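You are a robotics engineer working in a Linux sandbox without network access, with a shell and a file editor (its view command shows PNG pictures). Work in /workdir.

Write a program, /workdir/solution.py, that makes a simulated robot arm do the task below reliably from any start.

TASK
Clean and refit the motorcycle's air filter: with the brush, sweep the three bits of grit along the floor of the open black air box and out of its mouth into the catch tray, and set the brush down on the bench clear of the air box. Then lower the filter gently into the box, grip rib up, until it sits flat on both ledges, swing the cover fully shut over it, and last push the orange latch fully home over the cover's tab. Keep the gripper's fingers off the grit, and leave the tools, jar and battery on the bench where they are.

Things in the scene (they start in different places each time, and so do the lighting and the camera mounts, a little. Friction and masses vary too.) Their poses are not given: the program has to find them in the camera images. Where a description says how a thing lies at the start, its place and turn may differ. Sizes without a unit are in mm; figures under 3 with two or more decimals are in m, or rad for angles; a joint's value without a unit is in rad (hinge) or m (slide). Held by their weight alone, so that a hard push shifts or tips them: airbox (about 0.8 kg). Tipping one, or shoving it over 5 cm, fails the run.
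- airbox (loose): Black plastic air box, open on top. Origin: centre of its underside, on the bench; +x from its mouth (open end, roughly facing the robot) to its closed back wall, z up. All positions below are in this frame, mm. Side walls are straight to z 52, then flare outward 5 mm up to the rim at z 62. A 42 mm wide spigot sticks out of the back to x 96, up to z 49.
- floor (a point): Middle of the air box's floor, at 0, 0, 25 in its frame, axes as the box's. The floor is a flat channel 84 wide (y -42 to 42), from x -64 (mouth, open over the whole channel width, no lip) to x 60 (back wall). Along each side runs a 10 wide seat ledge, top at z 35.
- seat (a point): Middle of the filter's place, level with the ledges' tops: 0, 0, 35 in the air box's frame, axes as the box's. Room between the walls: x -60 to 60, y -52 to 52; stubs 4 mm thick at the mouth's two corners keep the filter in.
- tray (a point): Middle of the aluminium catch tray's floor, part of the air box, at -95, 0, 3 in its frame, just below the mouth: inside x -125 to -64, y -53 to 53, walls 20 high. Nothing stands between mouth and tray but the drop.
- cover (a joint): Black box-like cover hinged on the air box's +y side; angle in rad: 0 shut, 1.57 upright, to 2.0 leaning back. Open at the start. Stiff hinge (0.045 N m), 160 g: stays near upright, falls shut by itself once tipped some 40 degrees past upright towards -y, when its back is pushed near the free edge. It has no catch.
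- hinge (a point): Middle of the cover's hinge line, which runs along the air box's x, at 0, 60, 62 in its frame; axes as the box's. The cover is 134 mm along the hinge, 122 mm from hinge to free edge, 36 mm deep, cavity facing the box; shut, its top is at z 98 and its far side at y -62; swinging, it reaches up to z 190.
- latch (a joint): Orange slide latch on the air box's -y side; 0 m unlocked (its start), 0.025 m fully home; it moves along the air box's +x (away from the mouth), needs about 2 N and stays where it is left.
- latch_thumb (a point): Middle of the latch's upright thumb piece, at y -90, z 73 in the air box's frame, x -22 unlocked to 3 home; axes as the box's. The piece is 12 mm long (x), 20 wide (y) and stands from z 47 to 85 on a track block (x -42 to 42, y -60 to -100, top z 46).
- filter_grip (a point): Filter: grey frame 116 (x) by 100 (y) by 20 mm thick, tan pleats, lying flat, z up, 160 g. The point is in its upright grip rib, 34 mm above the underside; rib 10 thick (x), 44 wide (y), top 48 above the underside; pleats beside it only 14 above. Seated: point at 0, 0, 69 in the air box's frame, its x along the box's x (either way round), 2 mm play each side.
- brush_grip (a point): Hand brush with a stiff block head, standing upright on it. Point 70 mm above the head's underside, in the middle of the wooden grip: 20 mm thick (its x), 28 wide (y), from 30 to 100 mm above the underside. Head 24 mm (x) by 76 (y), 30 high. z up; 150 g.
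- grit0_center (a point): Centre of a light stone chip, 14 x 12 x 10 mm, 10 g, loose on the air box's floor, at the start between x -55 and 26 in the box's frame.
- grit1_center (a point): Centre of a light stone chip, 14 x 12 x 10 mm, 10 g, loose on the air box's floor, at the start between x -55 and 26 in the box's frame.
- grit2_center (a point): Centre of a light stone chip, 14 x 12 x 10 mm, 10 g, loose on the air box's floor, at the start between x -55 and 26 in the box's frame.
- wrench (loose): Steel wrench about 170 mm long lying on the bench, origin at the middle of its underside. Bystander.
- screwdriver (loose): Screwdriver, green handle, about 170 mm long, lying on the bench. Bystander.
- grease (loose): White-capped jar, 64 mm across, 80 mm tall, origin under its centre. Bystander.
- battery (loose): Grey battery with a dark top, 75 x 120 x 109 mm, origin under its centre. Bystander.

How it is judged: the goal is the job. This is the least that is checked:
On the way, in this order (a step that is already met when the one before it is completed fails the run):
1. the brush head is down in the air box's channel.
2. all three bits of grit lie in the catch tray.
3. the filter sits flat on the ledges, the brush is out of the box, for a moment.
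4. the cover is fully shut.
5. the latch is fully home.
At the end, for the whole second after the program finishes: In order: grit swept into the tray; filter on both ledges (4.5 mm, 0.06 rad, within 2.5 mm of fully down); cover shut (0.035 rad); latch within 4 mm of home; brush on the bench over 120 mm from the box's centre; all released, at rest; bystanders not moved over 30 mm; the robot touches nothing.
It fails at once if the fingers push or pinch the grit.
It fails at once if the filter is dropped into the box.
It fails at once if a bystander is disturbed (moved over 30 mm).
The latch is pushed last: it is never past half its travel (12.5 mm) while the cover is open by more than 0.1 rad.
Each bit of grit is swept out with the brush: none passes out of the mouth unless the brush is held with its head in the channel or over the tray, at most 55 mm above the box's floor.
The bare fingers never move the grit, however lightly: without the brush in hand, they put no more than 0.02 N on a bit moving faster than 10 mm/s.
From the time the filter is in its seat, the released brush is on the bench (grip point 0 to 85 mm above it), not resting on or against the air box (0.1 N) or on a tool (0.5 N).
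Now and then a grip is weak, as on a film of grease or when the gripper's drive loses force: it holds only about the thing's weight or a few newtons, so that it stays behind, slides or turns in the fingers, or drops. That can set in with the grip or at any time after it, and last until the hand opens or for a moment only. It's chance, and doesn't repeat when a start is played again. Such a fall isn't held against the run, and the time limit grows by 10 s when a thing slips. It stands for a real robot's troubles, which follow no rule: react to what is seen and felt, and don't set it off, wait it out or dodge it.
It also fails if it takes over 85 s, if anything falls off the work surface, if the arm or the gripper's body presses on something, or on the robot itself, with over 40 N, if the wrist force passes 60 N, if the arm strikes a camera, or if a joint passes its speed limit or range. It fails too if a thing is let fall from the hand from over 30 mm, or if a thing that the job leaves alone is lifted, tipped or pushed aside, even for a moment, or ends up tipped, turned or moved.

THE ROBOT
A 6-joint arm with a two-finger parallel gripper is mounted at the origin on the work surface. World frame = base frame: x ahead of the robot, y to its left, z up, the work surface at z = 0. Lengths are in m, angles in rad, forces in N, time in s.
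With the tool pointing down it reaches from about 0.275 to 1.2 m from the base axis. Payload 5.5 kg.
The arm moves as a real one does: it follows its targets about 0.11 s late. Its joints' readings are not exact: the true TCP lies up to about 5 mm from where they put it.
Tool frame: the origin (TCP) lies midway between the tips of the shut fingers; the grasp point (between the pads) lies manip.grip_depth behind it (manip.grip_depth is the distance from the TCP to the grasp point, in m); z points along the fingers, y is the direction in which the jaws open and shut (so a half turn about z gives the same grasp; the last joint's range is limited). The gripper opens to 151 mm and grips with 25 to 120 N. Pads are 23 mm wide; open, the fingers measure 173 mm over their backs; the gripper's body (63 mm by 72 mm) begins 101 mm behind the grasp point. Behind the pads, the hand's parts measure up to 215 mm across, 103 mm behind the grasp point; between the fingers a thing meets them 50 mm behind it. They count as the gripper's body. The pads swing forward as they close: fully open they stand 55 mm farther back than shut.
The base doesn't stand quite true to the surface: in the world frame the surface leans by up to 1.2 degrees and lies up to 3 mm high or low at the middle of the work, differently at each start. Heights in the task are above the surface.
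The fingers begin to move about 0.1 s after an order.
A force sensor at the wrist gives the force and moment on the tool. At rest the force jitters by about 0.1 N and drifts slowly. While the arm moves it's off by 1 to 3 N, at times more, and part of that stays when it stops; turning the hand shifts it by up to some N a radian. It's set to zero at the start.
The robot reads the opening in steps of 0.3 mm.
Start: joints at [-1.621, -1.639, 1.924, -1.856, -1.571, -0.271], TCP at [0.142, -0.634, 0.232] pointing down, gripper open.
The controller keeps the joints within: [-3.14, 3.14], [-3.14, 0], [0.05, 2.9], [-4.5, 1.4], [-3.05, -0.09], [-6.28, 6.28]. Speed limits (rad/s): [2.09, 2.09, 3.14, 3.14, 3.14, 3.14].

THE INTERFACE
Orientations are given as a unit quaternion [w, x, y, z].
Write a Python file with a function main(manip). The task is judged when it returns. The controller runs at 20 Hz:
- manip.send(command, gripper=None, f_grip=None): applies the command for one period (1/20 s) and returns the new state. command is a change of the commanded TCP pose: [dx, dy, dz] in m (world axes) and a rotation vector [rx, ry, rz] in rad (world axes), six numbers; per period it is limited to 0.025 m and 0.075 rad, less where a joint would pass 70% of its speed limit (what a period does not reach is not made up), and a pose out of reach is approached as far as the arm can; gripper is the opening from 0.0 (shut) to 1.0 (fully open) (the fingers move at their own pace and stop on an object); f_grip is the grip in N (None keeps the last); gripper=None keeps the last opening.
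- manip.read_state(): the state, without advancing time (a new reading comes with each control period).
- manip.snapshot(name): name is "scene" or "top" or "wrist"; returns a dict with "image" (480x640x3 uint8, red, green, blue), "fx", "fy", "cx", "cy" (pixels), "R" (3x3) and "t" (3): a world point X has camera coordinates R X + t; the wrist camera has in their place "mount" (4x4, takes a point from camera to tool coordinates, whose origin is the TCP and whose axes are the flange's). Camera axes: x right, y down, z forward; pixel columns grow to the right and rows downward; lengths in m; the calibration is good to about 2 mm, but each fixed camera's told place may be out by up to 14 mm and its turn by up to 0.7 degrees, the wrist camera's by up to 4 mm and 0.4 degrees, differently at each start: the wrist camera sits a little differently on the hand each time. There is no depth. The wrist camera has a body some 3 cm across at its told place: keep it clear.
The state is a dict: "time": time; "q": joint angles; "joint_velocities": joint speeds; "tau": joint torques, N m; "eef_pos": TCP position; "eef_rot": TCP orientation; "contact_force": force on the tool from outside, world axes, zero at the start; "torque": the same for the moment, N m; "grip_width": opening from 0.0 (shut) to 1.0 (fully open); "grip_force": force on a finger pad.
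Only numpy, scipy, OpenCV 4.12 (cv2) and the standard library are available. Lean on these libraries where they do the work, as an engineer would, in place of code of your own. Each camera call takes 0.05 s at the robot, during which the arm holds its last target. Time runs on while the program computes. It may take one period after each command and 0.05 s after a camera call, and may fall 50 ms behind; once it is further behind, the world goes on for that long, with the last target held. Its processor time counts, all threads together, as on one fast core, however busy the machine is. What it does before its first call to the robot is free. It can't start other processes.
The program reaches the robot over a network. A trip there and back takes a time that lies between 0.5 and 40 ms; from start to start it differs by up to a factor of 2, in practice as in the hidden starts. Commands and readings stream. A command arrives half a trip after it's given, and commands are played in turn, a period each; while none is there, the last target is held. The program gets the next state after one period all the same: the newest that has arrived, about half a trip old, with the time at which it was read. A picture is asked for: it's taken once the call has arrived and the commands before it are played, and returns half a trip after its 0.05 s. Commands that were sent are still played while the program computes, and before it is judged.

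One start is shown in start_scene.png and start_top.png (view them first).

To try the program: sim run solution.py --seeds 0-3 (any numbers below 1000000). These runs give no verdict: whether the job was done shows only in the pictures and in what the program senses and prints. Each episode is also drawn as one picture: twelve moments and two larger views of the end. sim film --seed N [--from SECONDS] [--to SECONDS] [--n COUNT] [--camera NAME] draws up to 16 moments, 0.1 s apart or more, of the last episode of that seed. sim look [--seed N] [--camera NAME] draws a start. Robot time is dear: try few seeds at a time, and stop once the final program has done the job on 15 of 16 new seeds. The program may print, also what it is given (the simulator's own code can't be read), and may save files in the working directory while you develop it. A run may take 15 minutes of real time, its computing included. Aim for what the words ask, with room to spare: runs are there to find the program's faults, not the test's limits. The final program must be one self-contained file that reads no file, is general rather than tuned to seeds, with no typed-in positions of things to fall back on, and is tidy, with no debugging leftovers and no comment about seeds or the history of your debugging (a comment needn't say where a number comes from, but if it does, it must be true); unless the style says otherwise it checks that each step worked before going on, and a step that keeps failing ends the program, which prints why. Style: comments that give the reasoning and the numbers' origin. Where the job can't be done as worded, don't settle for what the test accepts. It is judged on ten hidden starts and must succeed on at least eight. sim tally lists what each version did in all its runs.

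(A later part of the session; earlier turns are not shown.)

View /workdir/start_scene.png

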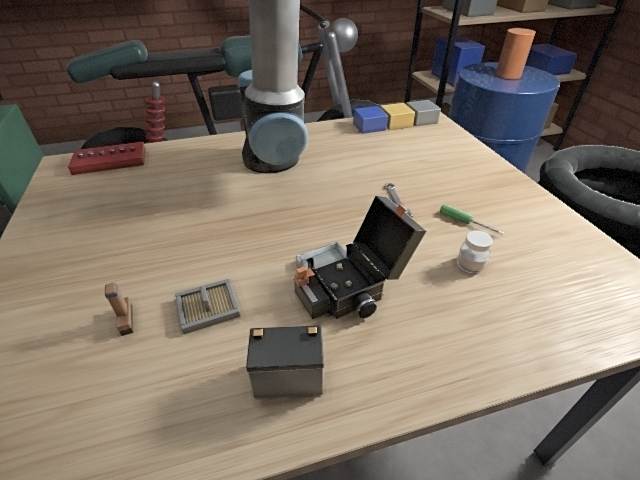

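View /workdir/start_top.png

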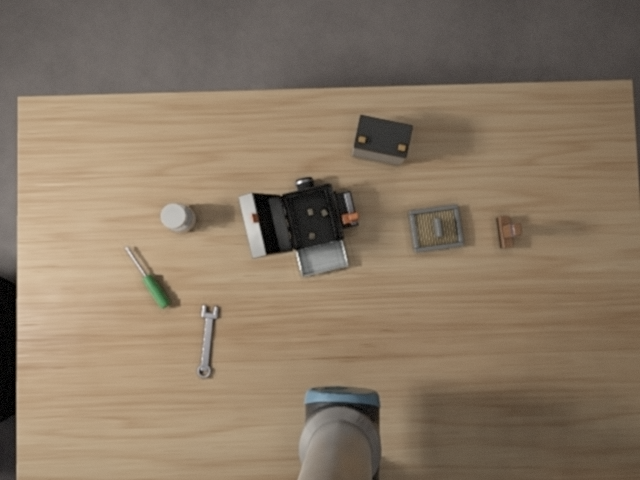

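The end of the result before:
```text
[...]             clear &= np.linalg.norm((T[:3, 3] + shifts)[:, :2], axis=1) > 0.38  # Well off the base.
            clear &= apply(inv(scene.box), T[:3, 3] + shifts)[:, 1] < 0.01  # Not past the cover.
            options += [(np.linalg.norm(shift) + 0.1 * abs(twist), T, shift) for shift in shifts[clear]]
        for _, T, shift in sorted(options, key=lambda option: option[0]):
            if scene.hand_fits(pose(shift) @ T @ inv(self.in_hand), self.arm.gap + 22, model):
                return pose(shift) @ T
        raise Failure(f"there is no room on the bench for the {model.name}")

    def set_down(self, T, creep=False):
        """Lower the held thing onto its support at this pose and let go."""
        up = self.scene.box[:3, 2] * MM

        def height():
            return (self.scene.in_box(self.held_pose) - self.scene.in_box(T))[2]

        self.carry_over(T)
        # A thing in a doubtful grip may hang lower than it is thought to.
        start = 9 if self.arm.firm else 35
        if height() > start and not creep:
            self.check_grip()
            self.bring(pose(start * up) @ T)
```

```bash
cd /workdir && cat dev/0_head.py dev/[a-e]_*.py | diff - solution.py && wc -l solution.py && sim run solution.py --seeds 300-303 2>&1 | tail -120
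```

```bash
cd /workdir && cat dev/e_job.py | head -c 29000
```

```text
1442 solution.py
seed 300: ran (60.41 s, 0.54 s of it while the program computed)
  peaks (forces smoothed over 0.04 s; joint_speed as a share of its limit): {'wrist_N': 18.13, 'joint_speed': 0.55}
  printed:
      4.3 s  locate box: done
     15.5 s  chips seen: 3 on the floor, 0 in the tray
     28.3 s  chips seen: 0 on the floor, 3 in the tray
     28.3 s  sweep grit: done
     33.8 s  park brush: done
     46.1 s  seat filter: done
     52.2 s  shut cover: done
     58.6 s  push latch: done
seed 301: ran (74.67 s, 0.45 s of it while the program computed)
  peaks (forces smoothed over 0.04 s; joint_speed as a share of its limit): {'wrist_N': 16.42, 'joint_speed': 0.4}
  printed:
      4.1 s  locate box: done
      9.9 s  sweep grit: the grip went weak
     33.2 s  sweep grit: the brush has moved in the fingers
     43.5 s  sweep grit: the brush has moved in the fingers
     53.8 s  sweep grit: the brush has moved in the fingers
     63.9 s  sweep grit: the brush has moved in the fingers
     73.3 s  sweep grit: the grip went weak
    Stopped: sweep grit failed 6 times, last because the grip went weak.
seed 302: ran (53.32 s, 0.53 s of it while the program computed)
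  peaks (forces smoothed over 0.04 s; joint_speed as a share of its limit): {'wrist_N': 14.91, 'joint_speed': 0.58}
  printed:
      5.0 s  locate box: done
     21.6 s  chips seen: 0 on the floor, 3 in the tray
     21.6 s  sweep grit: done
     26.7 s  park brush: done
     38.9 s  seat filter: done
     44.9 s  shut cover: done
     51.5 s  push latch: done
seed 303: ran (56.21 s, 0.57 s of it while the program computed)
  peaks (forces smoothed over 0.04 s; joint_speed as a share of its limit): {'wrist_N': 13.53, 'joint_speed': 0.44}
  printed:
      4.3 s  locate box: done
      8.7 s  sweep grit: the grip went weak
     24.8 s  chips seen: 0 on the floor, 3 in the tray
     24.8 s  sweep grit: done
     30.5 s  park brush: done
     41.8 s  seat filter: done
     48.0 s  shut cover: done
     54.4 s  push latch: done
seed 300 drawn, picture: /workdir/pics/film_32_300.png
seed 301 drawn, picture: /workdir/pics/film_32_301.png
seed 302 drawn, picture: /workdir/pics/film_32_302.png
seed 303 drawn, picture: /workdir/pics/film_32_303.png
4 run
```

```text
# --------------------------------------------------------------------------
# The scene: what is known about where things are.
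# --------------------------------------------------------------------------

TRAVEL_HEIGHT = 0.22  # m, TCP; the cover reaches up to 190 mm.
CARRY_HEIGHT = 125  # mm, a held thing's underside; the battery is 109 mm tall.
COVER_ANGLES = (1.85, 1.7, 2.0)  # Enough to draw an open cover's outline.
CELL = 4 * MM  # The bench map's resolution; it is centred on the robot's base.
CELLS = 600


def cell_of(points):
    return np.clip(np.round(points[..., :2] / CELL).astype(np.int32) + CELLS // 2, 0, CELLS - 1)


def lookup(bench_map, points):
    cells = cell_of(points)
    return bench_map[cells[..., 1], cells[..., 0]]


def distance_map(taken):
    return cv2.distanceTransform(1 - taken, cv2.DIST_L2, 5) * CELL


class Scene:
    """Starts from the top camera's picture, which places things to a centimetre or two."""

    def __init__(self, top):
        wood = cv2.medianBlur((top.classes()[..., ::2].max(2) < 0.8).astype(np.uint8), 3)
        outlines, _ = cv2.findContours(wood, cv2.RETR_EXTERNAL, cv2.CHAIN_APPROX_SIMPLE)
        bench = cv2.convexHull(max(outlines, key=cv2.contourArea))
        top.usable = cv2.fillConvexPoly(np.zeros_like(wood), bench, 1)
        on_bench = top.usable.copy()
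        # The box's mouth roughly faces the robot; the other two may have any turn.
        self.box, self.box_model = self.spot(top, [box_model(a) for a in COVER_ANGLES], -0.7, 0.7)
        # The orange tab, wherever the cover's angle puts it, must not pass for the brush.
        tab = [cover_blocks(cover_frame(angle))[1].corners for angle in (1.6, 1.8, 2.05)]
        top.ignore(apply(self.box, np.vstack(tab)), margin=5)
        self.where = {model: self.spot(top, [model], 0, np.pi)[0] for model in (FILTER, BRUSH)}
        self.grit = None  # Outlines of the chips on the box's floor; None if not known.
        # Whatever else isn't bare wood (bystanders, the bench's edge) is clutter. Its
        # height is unknown, so it is entered for each height up to the battery's.
        bare = wood | cv2.dilate(on_bench - top.usable, np.ones((11, 11), np.uint8))
        self.clutter = np.zeros((CELLS, CELLS), np.uint8)
        pixels = np.float32([[0, 0], [640, 0], [640, 480], [0, 480]])
        for height in (0, 55, 110):
            cells = cell_of(top.on_plane(pixels, at(0, 0, height)))
            to_map = cv2.getPerspectiveTransform(pixels, np.float32(cells))
            self.clutter |= 1 - cv2.warpPerspective(bare, to_map, (CELLS, CELLS), flags=cv2.INTER_NEAREST)
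        # 16 mm more all round for the top camera's error.
        self.clutter = cv2.dilate(self.clutter, cv2.getStructuringElement(cv2.MORPH_ELLIPSE, (9, 9)))
        self.clutter_distance = distance_map(self.clutter)

    def add_clutter(self, points):
        cv2.fillConvexPoly(self.clutter, cv2.convexHull(cell_of(points)), 1)
        self.clutter_distance = distance_map(self.clutter)

    @staticmethod
    def spot(top, models, low_yaw, high_yaw):
        """Find a thing and the model of it that suits best, and strike it from the picture."""
        def guesses(position, step):
            return [pose(position, Z * yaw) for yaw in np.arange(low_yaw, high_yaw, step)]

        _, rough = search(top, models[0], guesses(top.on_plane(top.centre, np.eye(4)), 0.17), 0.6, 5 * MM)[0]
        score, T, model = max(((*search(top, model, guesses(rough[:3, 3], 0.08), 0.04)[0], model)
                               for model in models), key=lambda result: result[0])
        if score < 0.45:
            raise Failure(f"the top camera does not show the {model.name}")
        for block in model.blocks:
            top.ignore(apply(T, block.corners), margin=4 if block.colour == RED else 1)
        return T, model

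    def in_box(self, T):
        """A pose's position in the air box's frame, in mm."""
        return (inv(self.box) @ T)[:3, 3] / MM

    def on_bench(self, T):
        """The pose stood upright on the bench, whose plane the air box's underside gives."""
        local = inv(self.box) @ T
        return self.box @ pose([*local[:2, 3], 0], Z * yaw_of(local))

    def others(self, model):
        things = [(self.box_model, self.box), *self.where.items()]
        return [(other, T) for other, T in things if other is not model]

    def room_map(self, model):
        """For each place on the bench, its distance from everything but this thing."""
        taken = self.clutter.copy()
        for other, T in self.others(model):
            for block in other.blocks:
                cv2.fillConvexPoly(taken, cv2.convexHull(cell_of(apply(T, block.corners))), 1)
        return distance_map(taken)

    def hand_fits(self, tool, gap, model):
        """Whether the hand can be there, touching nothing but the thing it is to hold."""
        centres, radii = hand_spheres(gap)
        centres = apply(tool, centres)
        local = apply(inv(self.box), centres)
        lowest = local[:, 2] - radii
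        # The last sphere is the wrist, which must stay well inside the arm's reach.
        if lowest.min() < 0 or not 0.34 < np.linalg.norm(centres[-1, :2]) < 1.1:
            return False
        # Clutter may be as tall as the battery.
        if np.any((lowest < 0.112) & (lookup(self.clutter_distance, centres) < radii)):
            return False
        grit = [Block((-125, -64), (-53, 53), (0, 18))]  # Any that is in the tray.
        grit += [Block(*np.transpose([chip.min(0) - 3, chip.max(0) + 3]), (25, 40)) for chip in self.grit or []]
        obstacles = [(grit, self.box), *((other.blocks, T) for other, T in self.others(model))]
        return all(np.all(block.distance(apply(inv(T), centres)) > radii)
                   for blocks, T in obstacles for block in blocks)


# --------------------------------------------------------------------------
# Looking, taking hold and setting down.
# --------------------------------------------------------------------------

# Height of the grasp point over the underside, mm. The filter's is 5 above its
# grip point, which keeps the fingertips 7 mm off the pleats.
GRIP_HEIGHT = {BRUSH: 67, FILTER: 39}
OPEN_GAP = 45  # mm; 12 a side around the brush's grip.
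TOUCH_SPEED = 0.008  # m/s; contacts are stiff (15 N/mm) and the arm stops 0.1 s late.
TOUCH_FORCE = 2.5  # N; well over the sensor's error at that speed.
# How far a held thing may be from where it was taken: mm along and rad about its axes.
IN_HAND_SPREAD = 0.7, 1.5, 0.1, 0.002, 0.001, 0.002
MAX_TOOL_LEAN = np.radians(63)  # Beyond this the wrist gets near the bench.


def tool_lean(tool):
    return np.pi - lean_of(tool)


def corner_shift(model, a, b):
    return np.linalg.norm(apply(a, model.corners) - apply(b, model.corners), axis=1).max()


class Handler:
    def __init__(self, manip):
        self.arm = Arm(manip)
        self.scene = Scene(self.arm.fixed_view("top"))
        self.grip_depth = manip.grip_depth
        self.held = None  # Model of the thing last taken and not set down since.
        self.as_taken = None  # Its pose in the tool frame as the fingers closed,
        self.in_hand = None  # and as last measured.
        self.band = None  # Where the brush's blue band was seen as they closed.
        self.stood = None  # Its pose before, if it can be put back there for a new grip.
        self.lost = None  # Model of a thing that has to be searched for.
        self.fallen = set()  # Things that lie as they fell.

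    @property
    def held_pose(self):
        return self.arm.target @ self.in_hand

    def look_at(self, point, yaw, height, sideways=0.0):
        """View the point with the hand wide open, in the clear middle of the picture."""
        tool, drop = turn(Z, yaw) @ DOWN, height - point[2]
        # That part of the picture looks along a ray 40 mm in front of the TCP, leaning 0.22.
        offset = [0.04 - 0.22 * drop, sideways - 0.015, drop]
        self.arm.gap_order = FULL_GAP
        self.arm.move(placed(tool, point - apply(tool, offset)))
        self.arm.set_gap(FULL_GAP)
        return self.arm.wrist_view()

    def track_box(self, view):
        """Update the loose box's place on the bench. Returns whether it was recognised."""
        if self.held:
            for block in self.held.blocks:
                view.ignore(apply(self.held_pose, block.corners))
        T, share = fit([(view, self.scene.box_model)], self.scene.box, (4, 4, 0.3, 0.001, 0.001, 0.04))
        if share < 0.7:
            guesses = [self.scene.box @ turn(Z, a) for a in np.linspace(-0.2, 0.2, 9)]
            _, T = search(view, self.scene.box_model, guesses, 0.04, 2 * MM)[0]
            T, share = fit([(view, self.scene.box_model)], T, (8, 8, 0.3, 0.001, 0.001, 0.1), (12, 8, 5, 3, 2))
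        if share >= 0.7:
            self.scene.box = T
        return share >= 0.7

    def locate(self, model):
        """Measure a thing that is believed to stand upright."""
        scene = self.scene
        T = scene.where[model]
        if np.abs(scene.in_box(T)[:2]).max() > 64:  # Not in the box.
            T = scene.on_bench(T)
        elif model is BRUSH:
            T = scene.on_bench(T) @ at(0, 0, FLOOR)
        if abs(yaw_of(inv(scene.box) @ T)) > np.pi / 2:
            T = T @ turn(Z, np.pi)
        by_cover = scene.in_box(T)[1] > -110
        view = self.look_at(apply(T, model.middle), yaw_of(T), TRAVEL_HEIGHT if by_cover else 0.16)
        guesses = [T @ turn(Z, a) for a in np.linspace(-0.3, 0.3, 15)]
        score, T = search(view, model, guesses, 0.04, 1.5 * MM)[0]
        T, share = fit([(view, model)], T, (10, 10, 1, 0.004, 0.004, 0.1))
        if score < 0.5 or share < 0.55:
            self.lost = model
            raise Setback(f"the {model.name} is not standing where it was expected")
        scene.where[model] = T

    def find_lost(self):
        """If a thing has fallen, find how it lies now."""
        arm, scene = self.arm, self.scene
        if self.held and not arm.holding:
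            scene.where[self.held] = self.held_pose
            self.lost, self.held = self.held, None
        if not self.lost:
            return
        model, yaw = self.lost, yaw_of(scene.box)
        sought = FILTER_BY_PLEATS if model is FILTER else model

        def look(point, height, sideways=0.0):
            view = self.look_at(point, yaw, height, sideways)
            if model is BRUSH:  # The orange latch and tab would pass for its red wood.
                for block in scene.box_model.blocks:
                    if block.colour == RED:
                        view.ignore(apply(scene.box, block.corners), margin=4)
            return view

        arm.rise(TRAVEL_HEIGHT)
        middle = np.r_[apply(scene.where[model], model.middle)[:2], 0.035]
        # From this height the picture spans 20 cm and more around the place of the fall.
        guesses = [centred(model, R, middle) for i, R in enumerate(tumbles(model)) if i % 3 == 0 or R[2, 2] > 0.99]
        _, T = search(look(middle, 0.34), sought, guesses, 0.25, 5 * MM)[0]
        middle = apply(T, model.middle)
        views = [look(middle, TRAVEL_HEIGHT, sideways) for sideways in (-0.06, 0.06)]
        quality, T = fit_any_pose(views, sought, middle)
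        if quality < 0.25:
            raise Setback(f"the fallen {model.name} cannot be made out")
        scene.where[model], self.lost = T, None
        self.fallen.add(model)
        if np.linalg.norm(scene.in_box(T)[:2]) < 160:  # It may have knocked the box or the grit.
            for block in model.blocks:
                views[1].ignore(apply(T, block.corners), margin=4)
            self.track_box(views[1])
            if scene.grit != []:
                scene.grit = grit_on_floor(views[1], scene.box) or None

    def grasp(self, height, spin=0.0, pitch=0.0, depth=None):
        """Tool pose in a thing's frame; the plain one is from above with the jaws along its x."""
        depth = self.grip_depth if depth is None else depth
        return at(0, 0, height) @ turn(Z, spin) @ DOWN @ turn(Y, pitch) @ pose(Z * depth)

    def plan_grasp(self, model):
        """A grasp and opening for a fallen thing, as near the plain one as there is room for.

        A toppled brush is taken at a slant, so that the hand leans one way as it
        picks it up and about as far the other way as it stands it on its head.
        """
        T, height = self.scene.where[model], GRIP_HEIGHT[model]
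        if model is BRUSH:
            choices = (height, height + 15), range(4), range(-105, 106, 15), (None, 9 * MM, 3 * MM, -MM)
        else:
            choices = (height,), (0, 2), (0,), (None, 12 * MM)
        options = []
        for z, quarter, pitch, depth in itertools.product(*choices):
            grasp = self.grasp(z, quarter * np.pi / 2, np.radians(pitch), depth)
            lean = tool_lean(T @ grasp)
            if lean < MAX_TOOL_LEAN:
                # Any grasp but the plain one costs a further setting down and taking.
                plain = z == height and quarter % 2 == 0 and pitch == 0 and depth is None
                cost = (max(lean, np.radians(abs(pitch))) + 0.1 * abs(to_coordinates(T @ grasp)[6])
                        + 0.5 * (not plain) + 0.1 * (z != height) - 5 * (depth or self.grip_depth))
                options.append((cost, grasp, 10 if model is FILTER else (20, 28)[quarter % 2], plain))
        for _, grasp, thickness, plain in sorted(options, key=lambda option: option[0]):
            for gap in (thickness + 22, thickness + 10):
                if all(self.scene.hand_fits(T @ grasp, g, model) for g in (gap, thickness)):
                    return grasp, gap, plain
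        raise Failure(f"the hand has no room to take the {model.name} where it fell")

    def take(self, model):
        """Grip a thing and lift it to the carrying height."""
        arm = self.arm
        if model in self.fallen:
            grasp, gap, plain = self.plan_grasp(model)
        else:
            self.locate(model)
            grasp, gap, plain = self.grasp(GRIP_HEIGHT[model]), OPEN_GAP, True
        tool = self.scene.where[model] @ grasp
        approach = tool @ at(0, 0, -65)  # Fingertips clear of the brush's top.
        self.lost = model  # Until it is in the hand, any mishap may have moved it.
        arm.gap_order = gap
        if model in self.fallen:
            arm.move(placed(approach, [*approach[:2, 3], TRAVEL_HEIGHT]))
        arm.move(approach)
        arm.set_gap(gap)
        if model in self.fallen:
            arm.move(tool @ at(0, 0, -35), 0.15, 10)
            arm.feel(tool, 0.03, 4)
        else:
            arm.move(tool, 0.15, 10)
        arm.close()
        if not 5 < arm.gap < gap - 6:
            arm.set_gap(gap)
            arm.move(approach)
            raise Setback(f"the fingers did not close on the {model.name}")
        # Of the thing's two equal ways round, name the one that has its -y side to the camera.
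        in_hand = inv(arm.target) @ self.scene.where[model]
        self.in_hand = self.as_taken = in_hand if in_hand[0, 1] < 0 else in_hand @ turn(Z, np.pi)
        self.stood = self.held_pose if plain and lean_of(self.held_pose) < 0.08 else None
        self.band = None
        if plain and model is BRUSH:
            self.band = band_height(arm.wrist_view(), arm.tool @ self.in_hand)
        self.held, self.lost, arm.holding, arm.firm = model, None, True, plain
        self.fallen.discard(model)
        self.lift()
        self.check_grip()

    def hold(self, model):
        """Have the thing firmly and squarely in the hand, whatever has happened to it."""
        for _ in range(3):
            if not self.arm.firm:
                if self.arm.holding:
                    above = self.stood is not None and np.linalg.norm((self.held_pose - self.stood)[:2, 3]) < 0.02
                    self.set_down(self.stood if above else self.free_spot(0.02))
                self.find_lost()
                self.take(model)
        if not self.arm.firm:
            raise Setback(f"no square grip on the {model.name} was reached")

    def slipped(self, slide, angle=0.0):
        """The held thing's pose after the slips flat pads allow: along them (mm), and about the jaws' axis."""
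        pivot = pose(-Z * self.grip_depth)
        return self.arm.tool @ pivot @ turn(Y, angle) @ at(0, 0, slide) @ inv(pivot) @ self.as_taken

    def brush_in_hand(self, view):
        """Wood grain makes too many false edges to judge a slip by, so colour marks are used."""
        if self.band is None:  # Not a plain grasp: the marks are not where this looks.
            return self.slipped(0)
        slide = angle = 0.0
        for _ in range(3):
            band = band_height(view, self.slipped(slide, angle))
            if band is None:
                return None
            slide += self.band - band
            offset = head_offset(view, self.slipped(slide, angle))
            if abs(offset) > 8:  # Light and background alone shift this mark by several mm.
                angle -= offset / 70
        return fit([(view, BRUSH)], self.slipped(slide, angle), IN_HAND_SPREAD)[0]

    def filter_in_hand(self, view):
        """A slip is believed only if it explains the picture clearly better than none."""
        # Several starts, as the frame's near side shows parallel edges only 3 mm apart.
        guesses = [self.slipped(0) @ at(0, y, 0) for y in (0, -1.5, 1.5, -3)]
        T, share = best_fit([(view, FILTER)], guesses, IN_HAND_SPREAD)
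        if share < 0.72:
            guesses = [self.slipped(slide, angle) for slide in (0, 9, 18) for angle in (0, -0.2, 0.2, -0.45, 0.45)]
            moved, better = best_fit([(view, FILTER)], guesses, (1, 8, 8, 0.15, 0.01, 0.01))
            if better > max(share + 0.2, 0.6):
                return moved
        return T if share > 0.45 else None

    def check_grip(self):
        """Measure how the thing sits in the hand; returns the view used."""
        view, model = self.arm.wrist_view(), self.held
        T = self.brush_in_hand(view) if model is BRUSH else self.filter_in_hand(view)
        if T is not None:
            self.in_hand = inv(self.arm.tool) @ T
        if self.arm.firm and (T is None or corner_shift(model, T, self.slipped(0)) > 5.5 * MM):
            self.arm.firm = False
            raise Setback(f"the {model.name} has moved in the fingers")
        return view

    def bring(self, T, speed=0.35):
        self.arm.move(T @ inv(self.in_hand), speed, 12)

    def press(self, T, speed=TOUCH_SPEED, limit=TOUCH_FORCE):
        return self.arm.feel(T @ inv(self.in_hand), speed, limit)

    def lift(self, height=CARRY_HEIGHT):
        """Raise the held thing square to the bench until its lowest corner is that high."""
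        box = self.scene.box
        rise = height - apply(inv(box) @ self.held_pose, self.held.corners)[:, 2].min() / MM
        if rise > 2:
            self.bring(pose(box[:3, 2] * rise * MM) @ self.held_pose, 0.25)

    def carry_over(self, T):
        """Bring the held thing above this pose, by way of the carrying height if it is not yet there."""
        here, there = self.scene.in_box(self.held_pose), self.scene.in_box(T)
        if np.linalg.norm((here - there)[:2]) > 6 or np.linalg.norm(rotvec_of(inv(T) @ self.held_pose)) > 0.2:
            self.lift()
            lowest = apply(inv(self.scene.box) @ T, self.held.corners)[:, 2].min()
            self.bring(pose(self.scene.box[:3, 2] * (CARRY_HEIGHT * MM - lowest)) @ T)

    def free_spot(self, margin):
        """The nearest pose for the held thing on bare bench, margin from all else.

        It is upright if the grasp allows; otherwise the thing is laid down with the hand upright.
        """
        scene, model = self.scene, self.held
        room = scene.room_map(model)
        jaws = inv(scene.box) @ self.arm.target
        upright = turn(Z, np.arctan2(jaws[1, 1], jaws[0, 1]) - np.arctan2(*self.in_hand[1, 1::-1]))
        if tool_lean(inv(self.in_hand)) > MAX_TOOL_LEAN:
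            upright = turn(Z, to_coordinates(jaws)[6]) @ DOWN @ self.in_hand
        middle = apply(inv(scene.box) @ self.held_pose, model.middle)
        steps = np.arange(-20, 21) * 0.02
        shifts = np.array(list(itertools.product(steps, steps, [0]))) @ scene.box[:3, :3].T
        options = []
        for twist in np.radians([0, -45, 45, -90, 90, -135, 135, 180]):
            local = centred(model, turn(Z, twist) @ upright, middle)
            T = scene.box @ pose(-Z * apply(local, model.corners)[:, 2].min()) @ local
            clear = lookup(room, apply(T, model.points[::3]) + shifts[:, None]).min(1) > margin
            clear &= np.linalg.norm((T[:3, 3] + shifts)[:, :2], axis=1) > 0.38  # Well off the base.
            clear &= apply(inv(scene.box), T[:3, 3] + shifts)[:, 1] < 0.01  # Not past the cover.
            options += [(np.linalg.norm(shift) + 0.1 * abs(twist), T, shift) for shift in shifts[clear]]
        for _, T, shift in sorted(options, key=lambda option: option[0]):
            if scene.hand_fits(pose(shift) @ T @ inv(self.in_hand), self.arm.gap + 22, model):
                return pose(shift) @ T
        raise Failure(f"there is no room on the bench for the {model.name}")

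    def set_down(self, T, creep=False):
        """Lower the held thing onto its support at this pose and let go."""
        up = self.scene.box[:3, 2] * MM

        def height():
            return (self.scene.in_box(self.held_pose) - self.scene.in_box(T))[2]

        self.carry_over(T)
        # A thing in a doubtful grip may hang lower than it is thought to.
        start = 9 if self.arm.firm else 35
        if height() > start and not creep:
            self.check_grip()
            self.bring(pose(start * up) @ T)
        if height() < 10 or not self.press(pose(6 * up) @ T, 0.022, 4):
            # In a weak grip it slides up instead of pushing back, so going past the support also counts.
            self.press(pose(-8 * up) @ T)
        if height() > 14:
            self.check_grip()  # It may be down all the same, having slid in the fingers.
        if height() > 14:
            self.scene.add_clutter(apply(T, self.held.corners))
            self.lift()
            raise Setback(f"something is in the way of setting the {self.held.name} down")
        self.let_go()

    def let_go(self):
        arm, model = self.arm, self.held
        self.scene.where[model] = self.held_pose
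        if lean_of(self.held_pose) > 0.15:
            self.lost = model
        self.held, arm.holding, arm.firm = None, False, False
        arm.set_gap(arm.gap + 22)
        arm.move(arm.target @ at(0, 0, -70), 0.25)
        arm.rise(0.16)


# --------------------------------------------------------------------------
# The job. Figures are mm in the air box's frame.
# --------------------------------------------------------------------------

class Job(Handler):
    def run(self):
        self.arm.calibrate_camera()
        for step in (self.locate_box, self.sweep_grit, self.park_brush,
                     self.seat_filter, self.shut_cover, self.push_latch):
            self.persist(step)
        self.arm.move(self.box_at(-110, 30, 240) @ DOWN)  # Draw back from the work.

    def persist(self, step, tries=6):
        name = step.__name__.replace("_", " ")
        for _ in range(tries):
            try:
                step()
            except Setback as setback:
                reason = str(setback)
                self.report(f"{name}: {reason}")
            else:
                self.report(f"{name}: done")
                return
        raise Failure(f"{name} failed {tries} times, last because {reason}")

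    def report(self, text):
        print(f"{self.arm.state['time']:5.1f} s  {text}")

    def box_at(self, x, y, z):
        return self.scene.box @ at(x, y, z)

    def locate_box(self):
        scene = self.scene
        view = self.look_at(self.box_at(-25, -10, FLOOR)[:3, 3], yaw_of(scene.box), TRAVEL_HEIGHT)
        guesses = [scene.box @ turn(Z, a) for a in np.linspace(-0.12, 0.12, 7)]
        _, scene.box = search(view, scene.box_model, guesses, 0.04, 2 * MM)[0]
        T, share = best_fit([(view, scene.box_model)], [self.box_at(0, 0, z) for z in (0, -7, 7)],
                            (10, 10, 8, 0.015, 0.015, 0.1), (12, 8, 5, 3, 2))
        if share < 0.7:
            raise Setback("the wrist camera cannot make out the air box")
        scene.box, scene.grit = T, grit_on_floor(view, T)
        if not scene.grit:
            raise Setback("no grit is to be seen in the air box")

    def hover(self, x):
        """Hold the thing just over the rim, and measure it and the box in one picture."""
        self.carry_over(self.box_at(x, 0, HOVER))
        self.bring(self.box_at(x, 0, HOVER))
        if not self.track_box(self.check_grip()):
            raise Setback("the air box is not where it was")

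    def inspect_floor(self):
        """With the brush out over the tray's end, the whole floor is in sight beside it."""
        self.carry_over(self.box_at(-140, 0, CARRY_HEIGHT))
        view = self.check_grip()
        if not self.track_box(view):
            raise Setback("the air box is not where it was")
        left, caught = grit_on_floor(view, self.scene.box), grit_in_tray(view, self.scene.box)
        self.report(f"chips seen: {len(left)} on the floor, {caught} in the tray")
        # Chips in the tray may hide one another, so a clear floor settles it if fewer than three show.
        if not left and not caught:
            raise Setback("the grit is neither on the floor nor in the tray")
        self.scene.grit = left

    def sweep_grit(self):
        """The 76 wide head spans the 84 wide channel, so one stroke should take all the grit."""
        arm, scene = self.arm, self.scene
        if arm.holding and not arm.firm:
            # Over a clear part of the floor, that is the nearest place to stand it for a new grip.
            x, y, z = scene.in_box(self.held_pose)
            if abs(y) < 4 and -80 < x < 49 and z < (HOVER + 5 if x > 38 else SEAT) and lean_of(self.held_pose) < 0.08:
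                self.bring(self.box_at(max(x, -45), 0, z), 0.1)
                self.set_down(self.box_at(max(x, -45), 0, FLOOR), creep=True)
        self.hold(BRUSH)
        if scene.grit is None:
            self.inspect_floor()
        if not scene.grit:
            return
        x, floor = self.lower_brush()
        scene.grit = None
        # Skimming 2.5 over the floor catches the 10 high chips without dragging the loose box.
        z = floor + 2.5
        self.bring(self.box_at(x, 0, z))
        # At x -38 the chips touching the head are just short of the edge, and any
        # pushed ahead of them have dropped straight down.
        if self.press(self.box_at(-38, 0, z), 0.07, 5):
            self.bring(self.held_pose @ at(2, 0, 0))
            raise Setback("the brush jammed in the channel")
        # A brisker finish lands the rest beyond those rather than on top of them.
        arm.settle()
        self.bring(self.box_at(-76, 0, z), 0.19)
        self.bring(self.box_at(-45, 0, z), 0.1)  # Back from between the stubs before lifting.
        self.inspect_floor()
        if scene.grit:
            raise Setback("grit is left on the floor")

    def grit_end(self):
        """How far back the grit reaches. The chips' corners go up to 2 beyond their outlines."""
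        return max((chip[:, 0].max() for chip in self.scene.grit), default=0) + 2

    def lower_brush(self):
        """Put the head down on the floor behind the last chip; returns its x and z there."""
        # The head is 24 thick and the back wall at 60; it needs over 1 of play on each side.
        blocked, x = self.grit_end() > 33.5, np.clip((self.grit_end() + 60) / 2, 43, 46.7)
        self.hover(x)
        for _ in range(3):
            if blocked:
                self.draw_grit_forward(max(self.grit_end(), 34))
                x = 45
                self.bring(self.box_at(x, 0, SEAT + 8))
            touched = (self.press(self.box_at(x, 0, SEAT + 3), 0.03, 4)
                       or self.press(self.box_at(x, 0, FLOOR - 7), 0.01))
            z = self.scene.in_box(self.held_pose)[2]
            if not touched:
                break
            if z < FLOOR + 5:
                return x, z
            # Stopped at the chips' height it is on one; higher up, on the back wall's flare.
            blocked = z < SEAT + 7
            if blocked:
                self.inspect_floor()
                self.hover(x)
            else:
                x -= 1.2
                self.bring(self.box_at(x, 0, z + 5), 0.05)
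        self.lift()
        self.arm.firm = False
        raise Setback("the brush did not meet the floor where it should")

    def draw_grit_forward(self, end):
        """Make room for the head where a chip, reaching to x = end, is too near the back wall.

        Leaning back over the wall, the head's underside slopes down behind the chip's top
        edge. Lai
```

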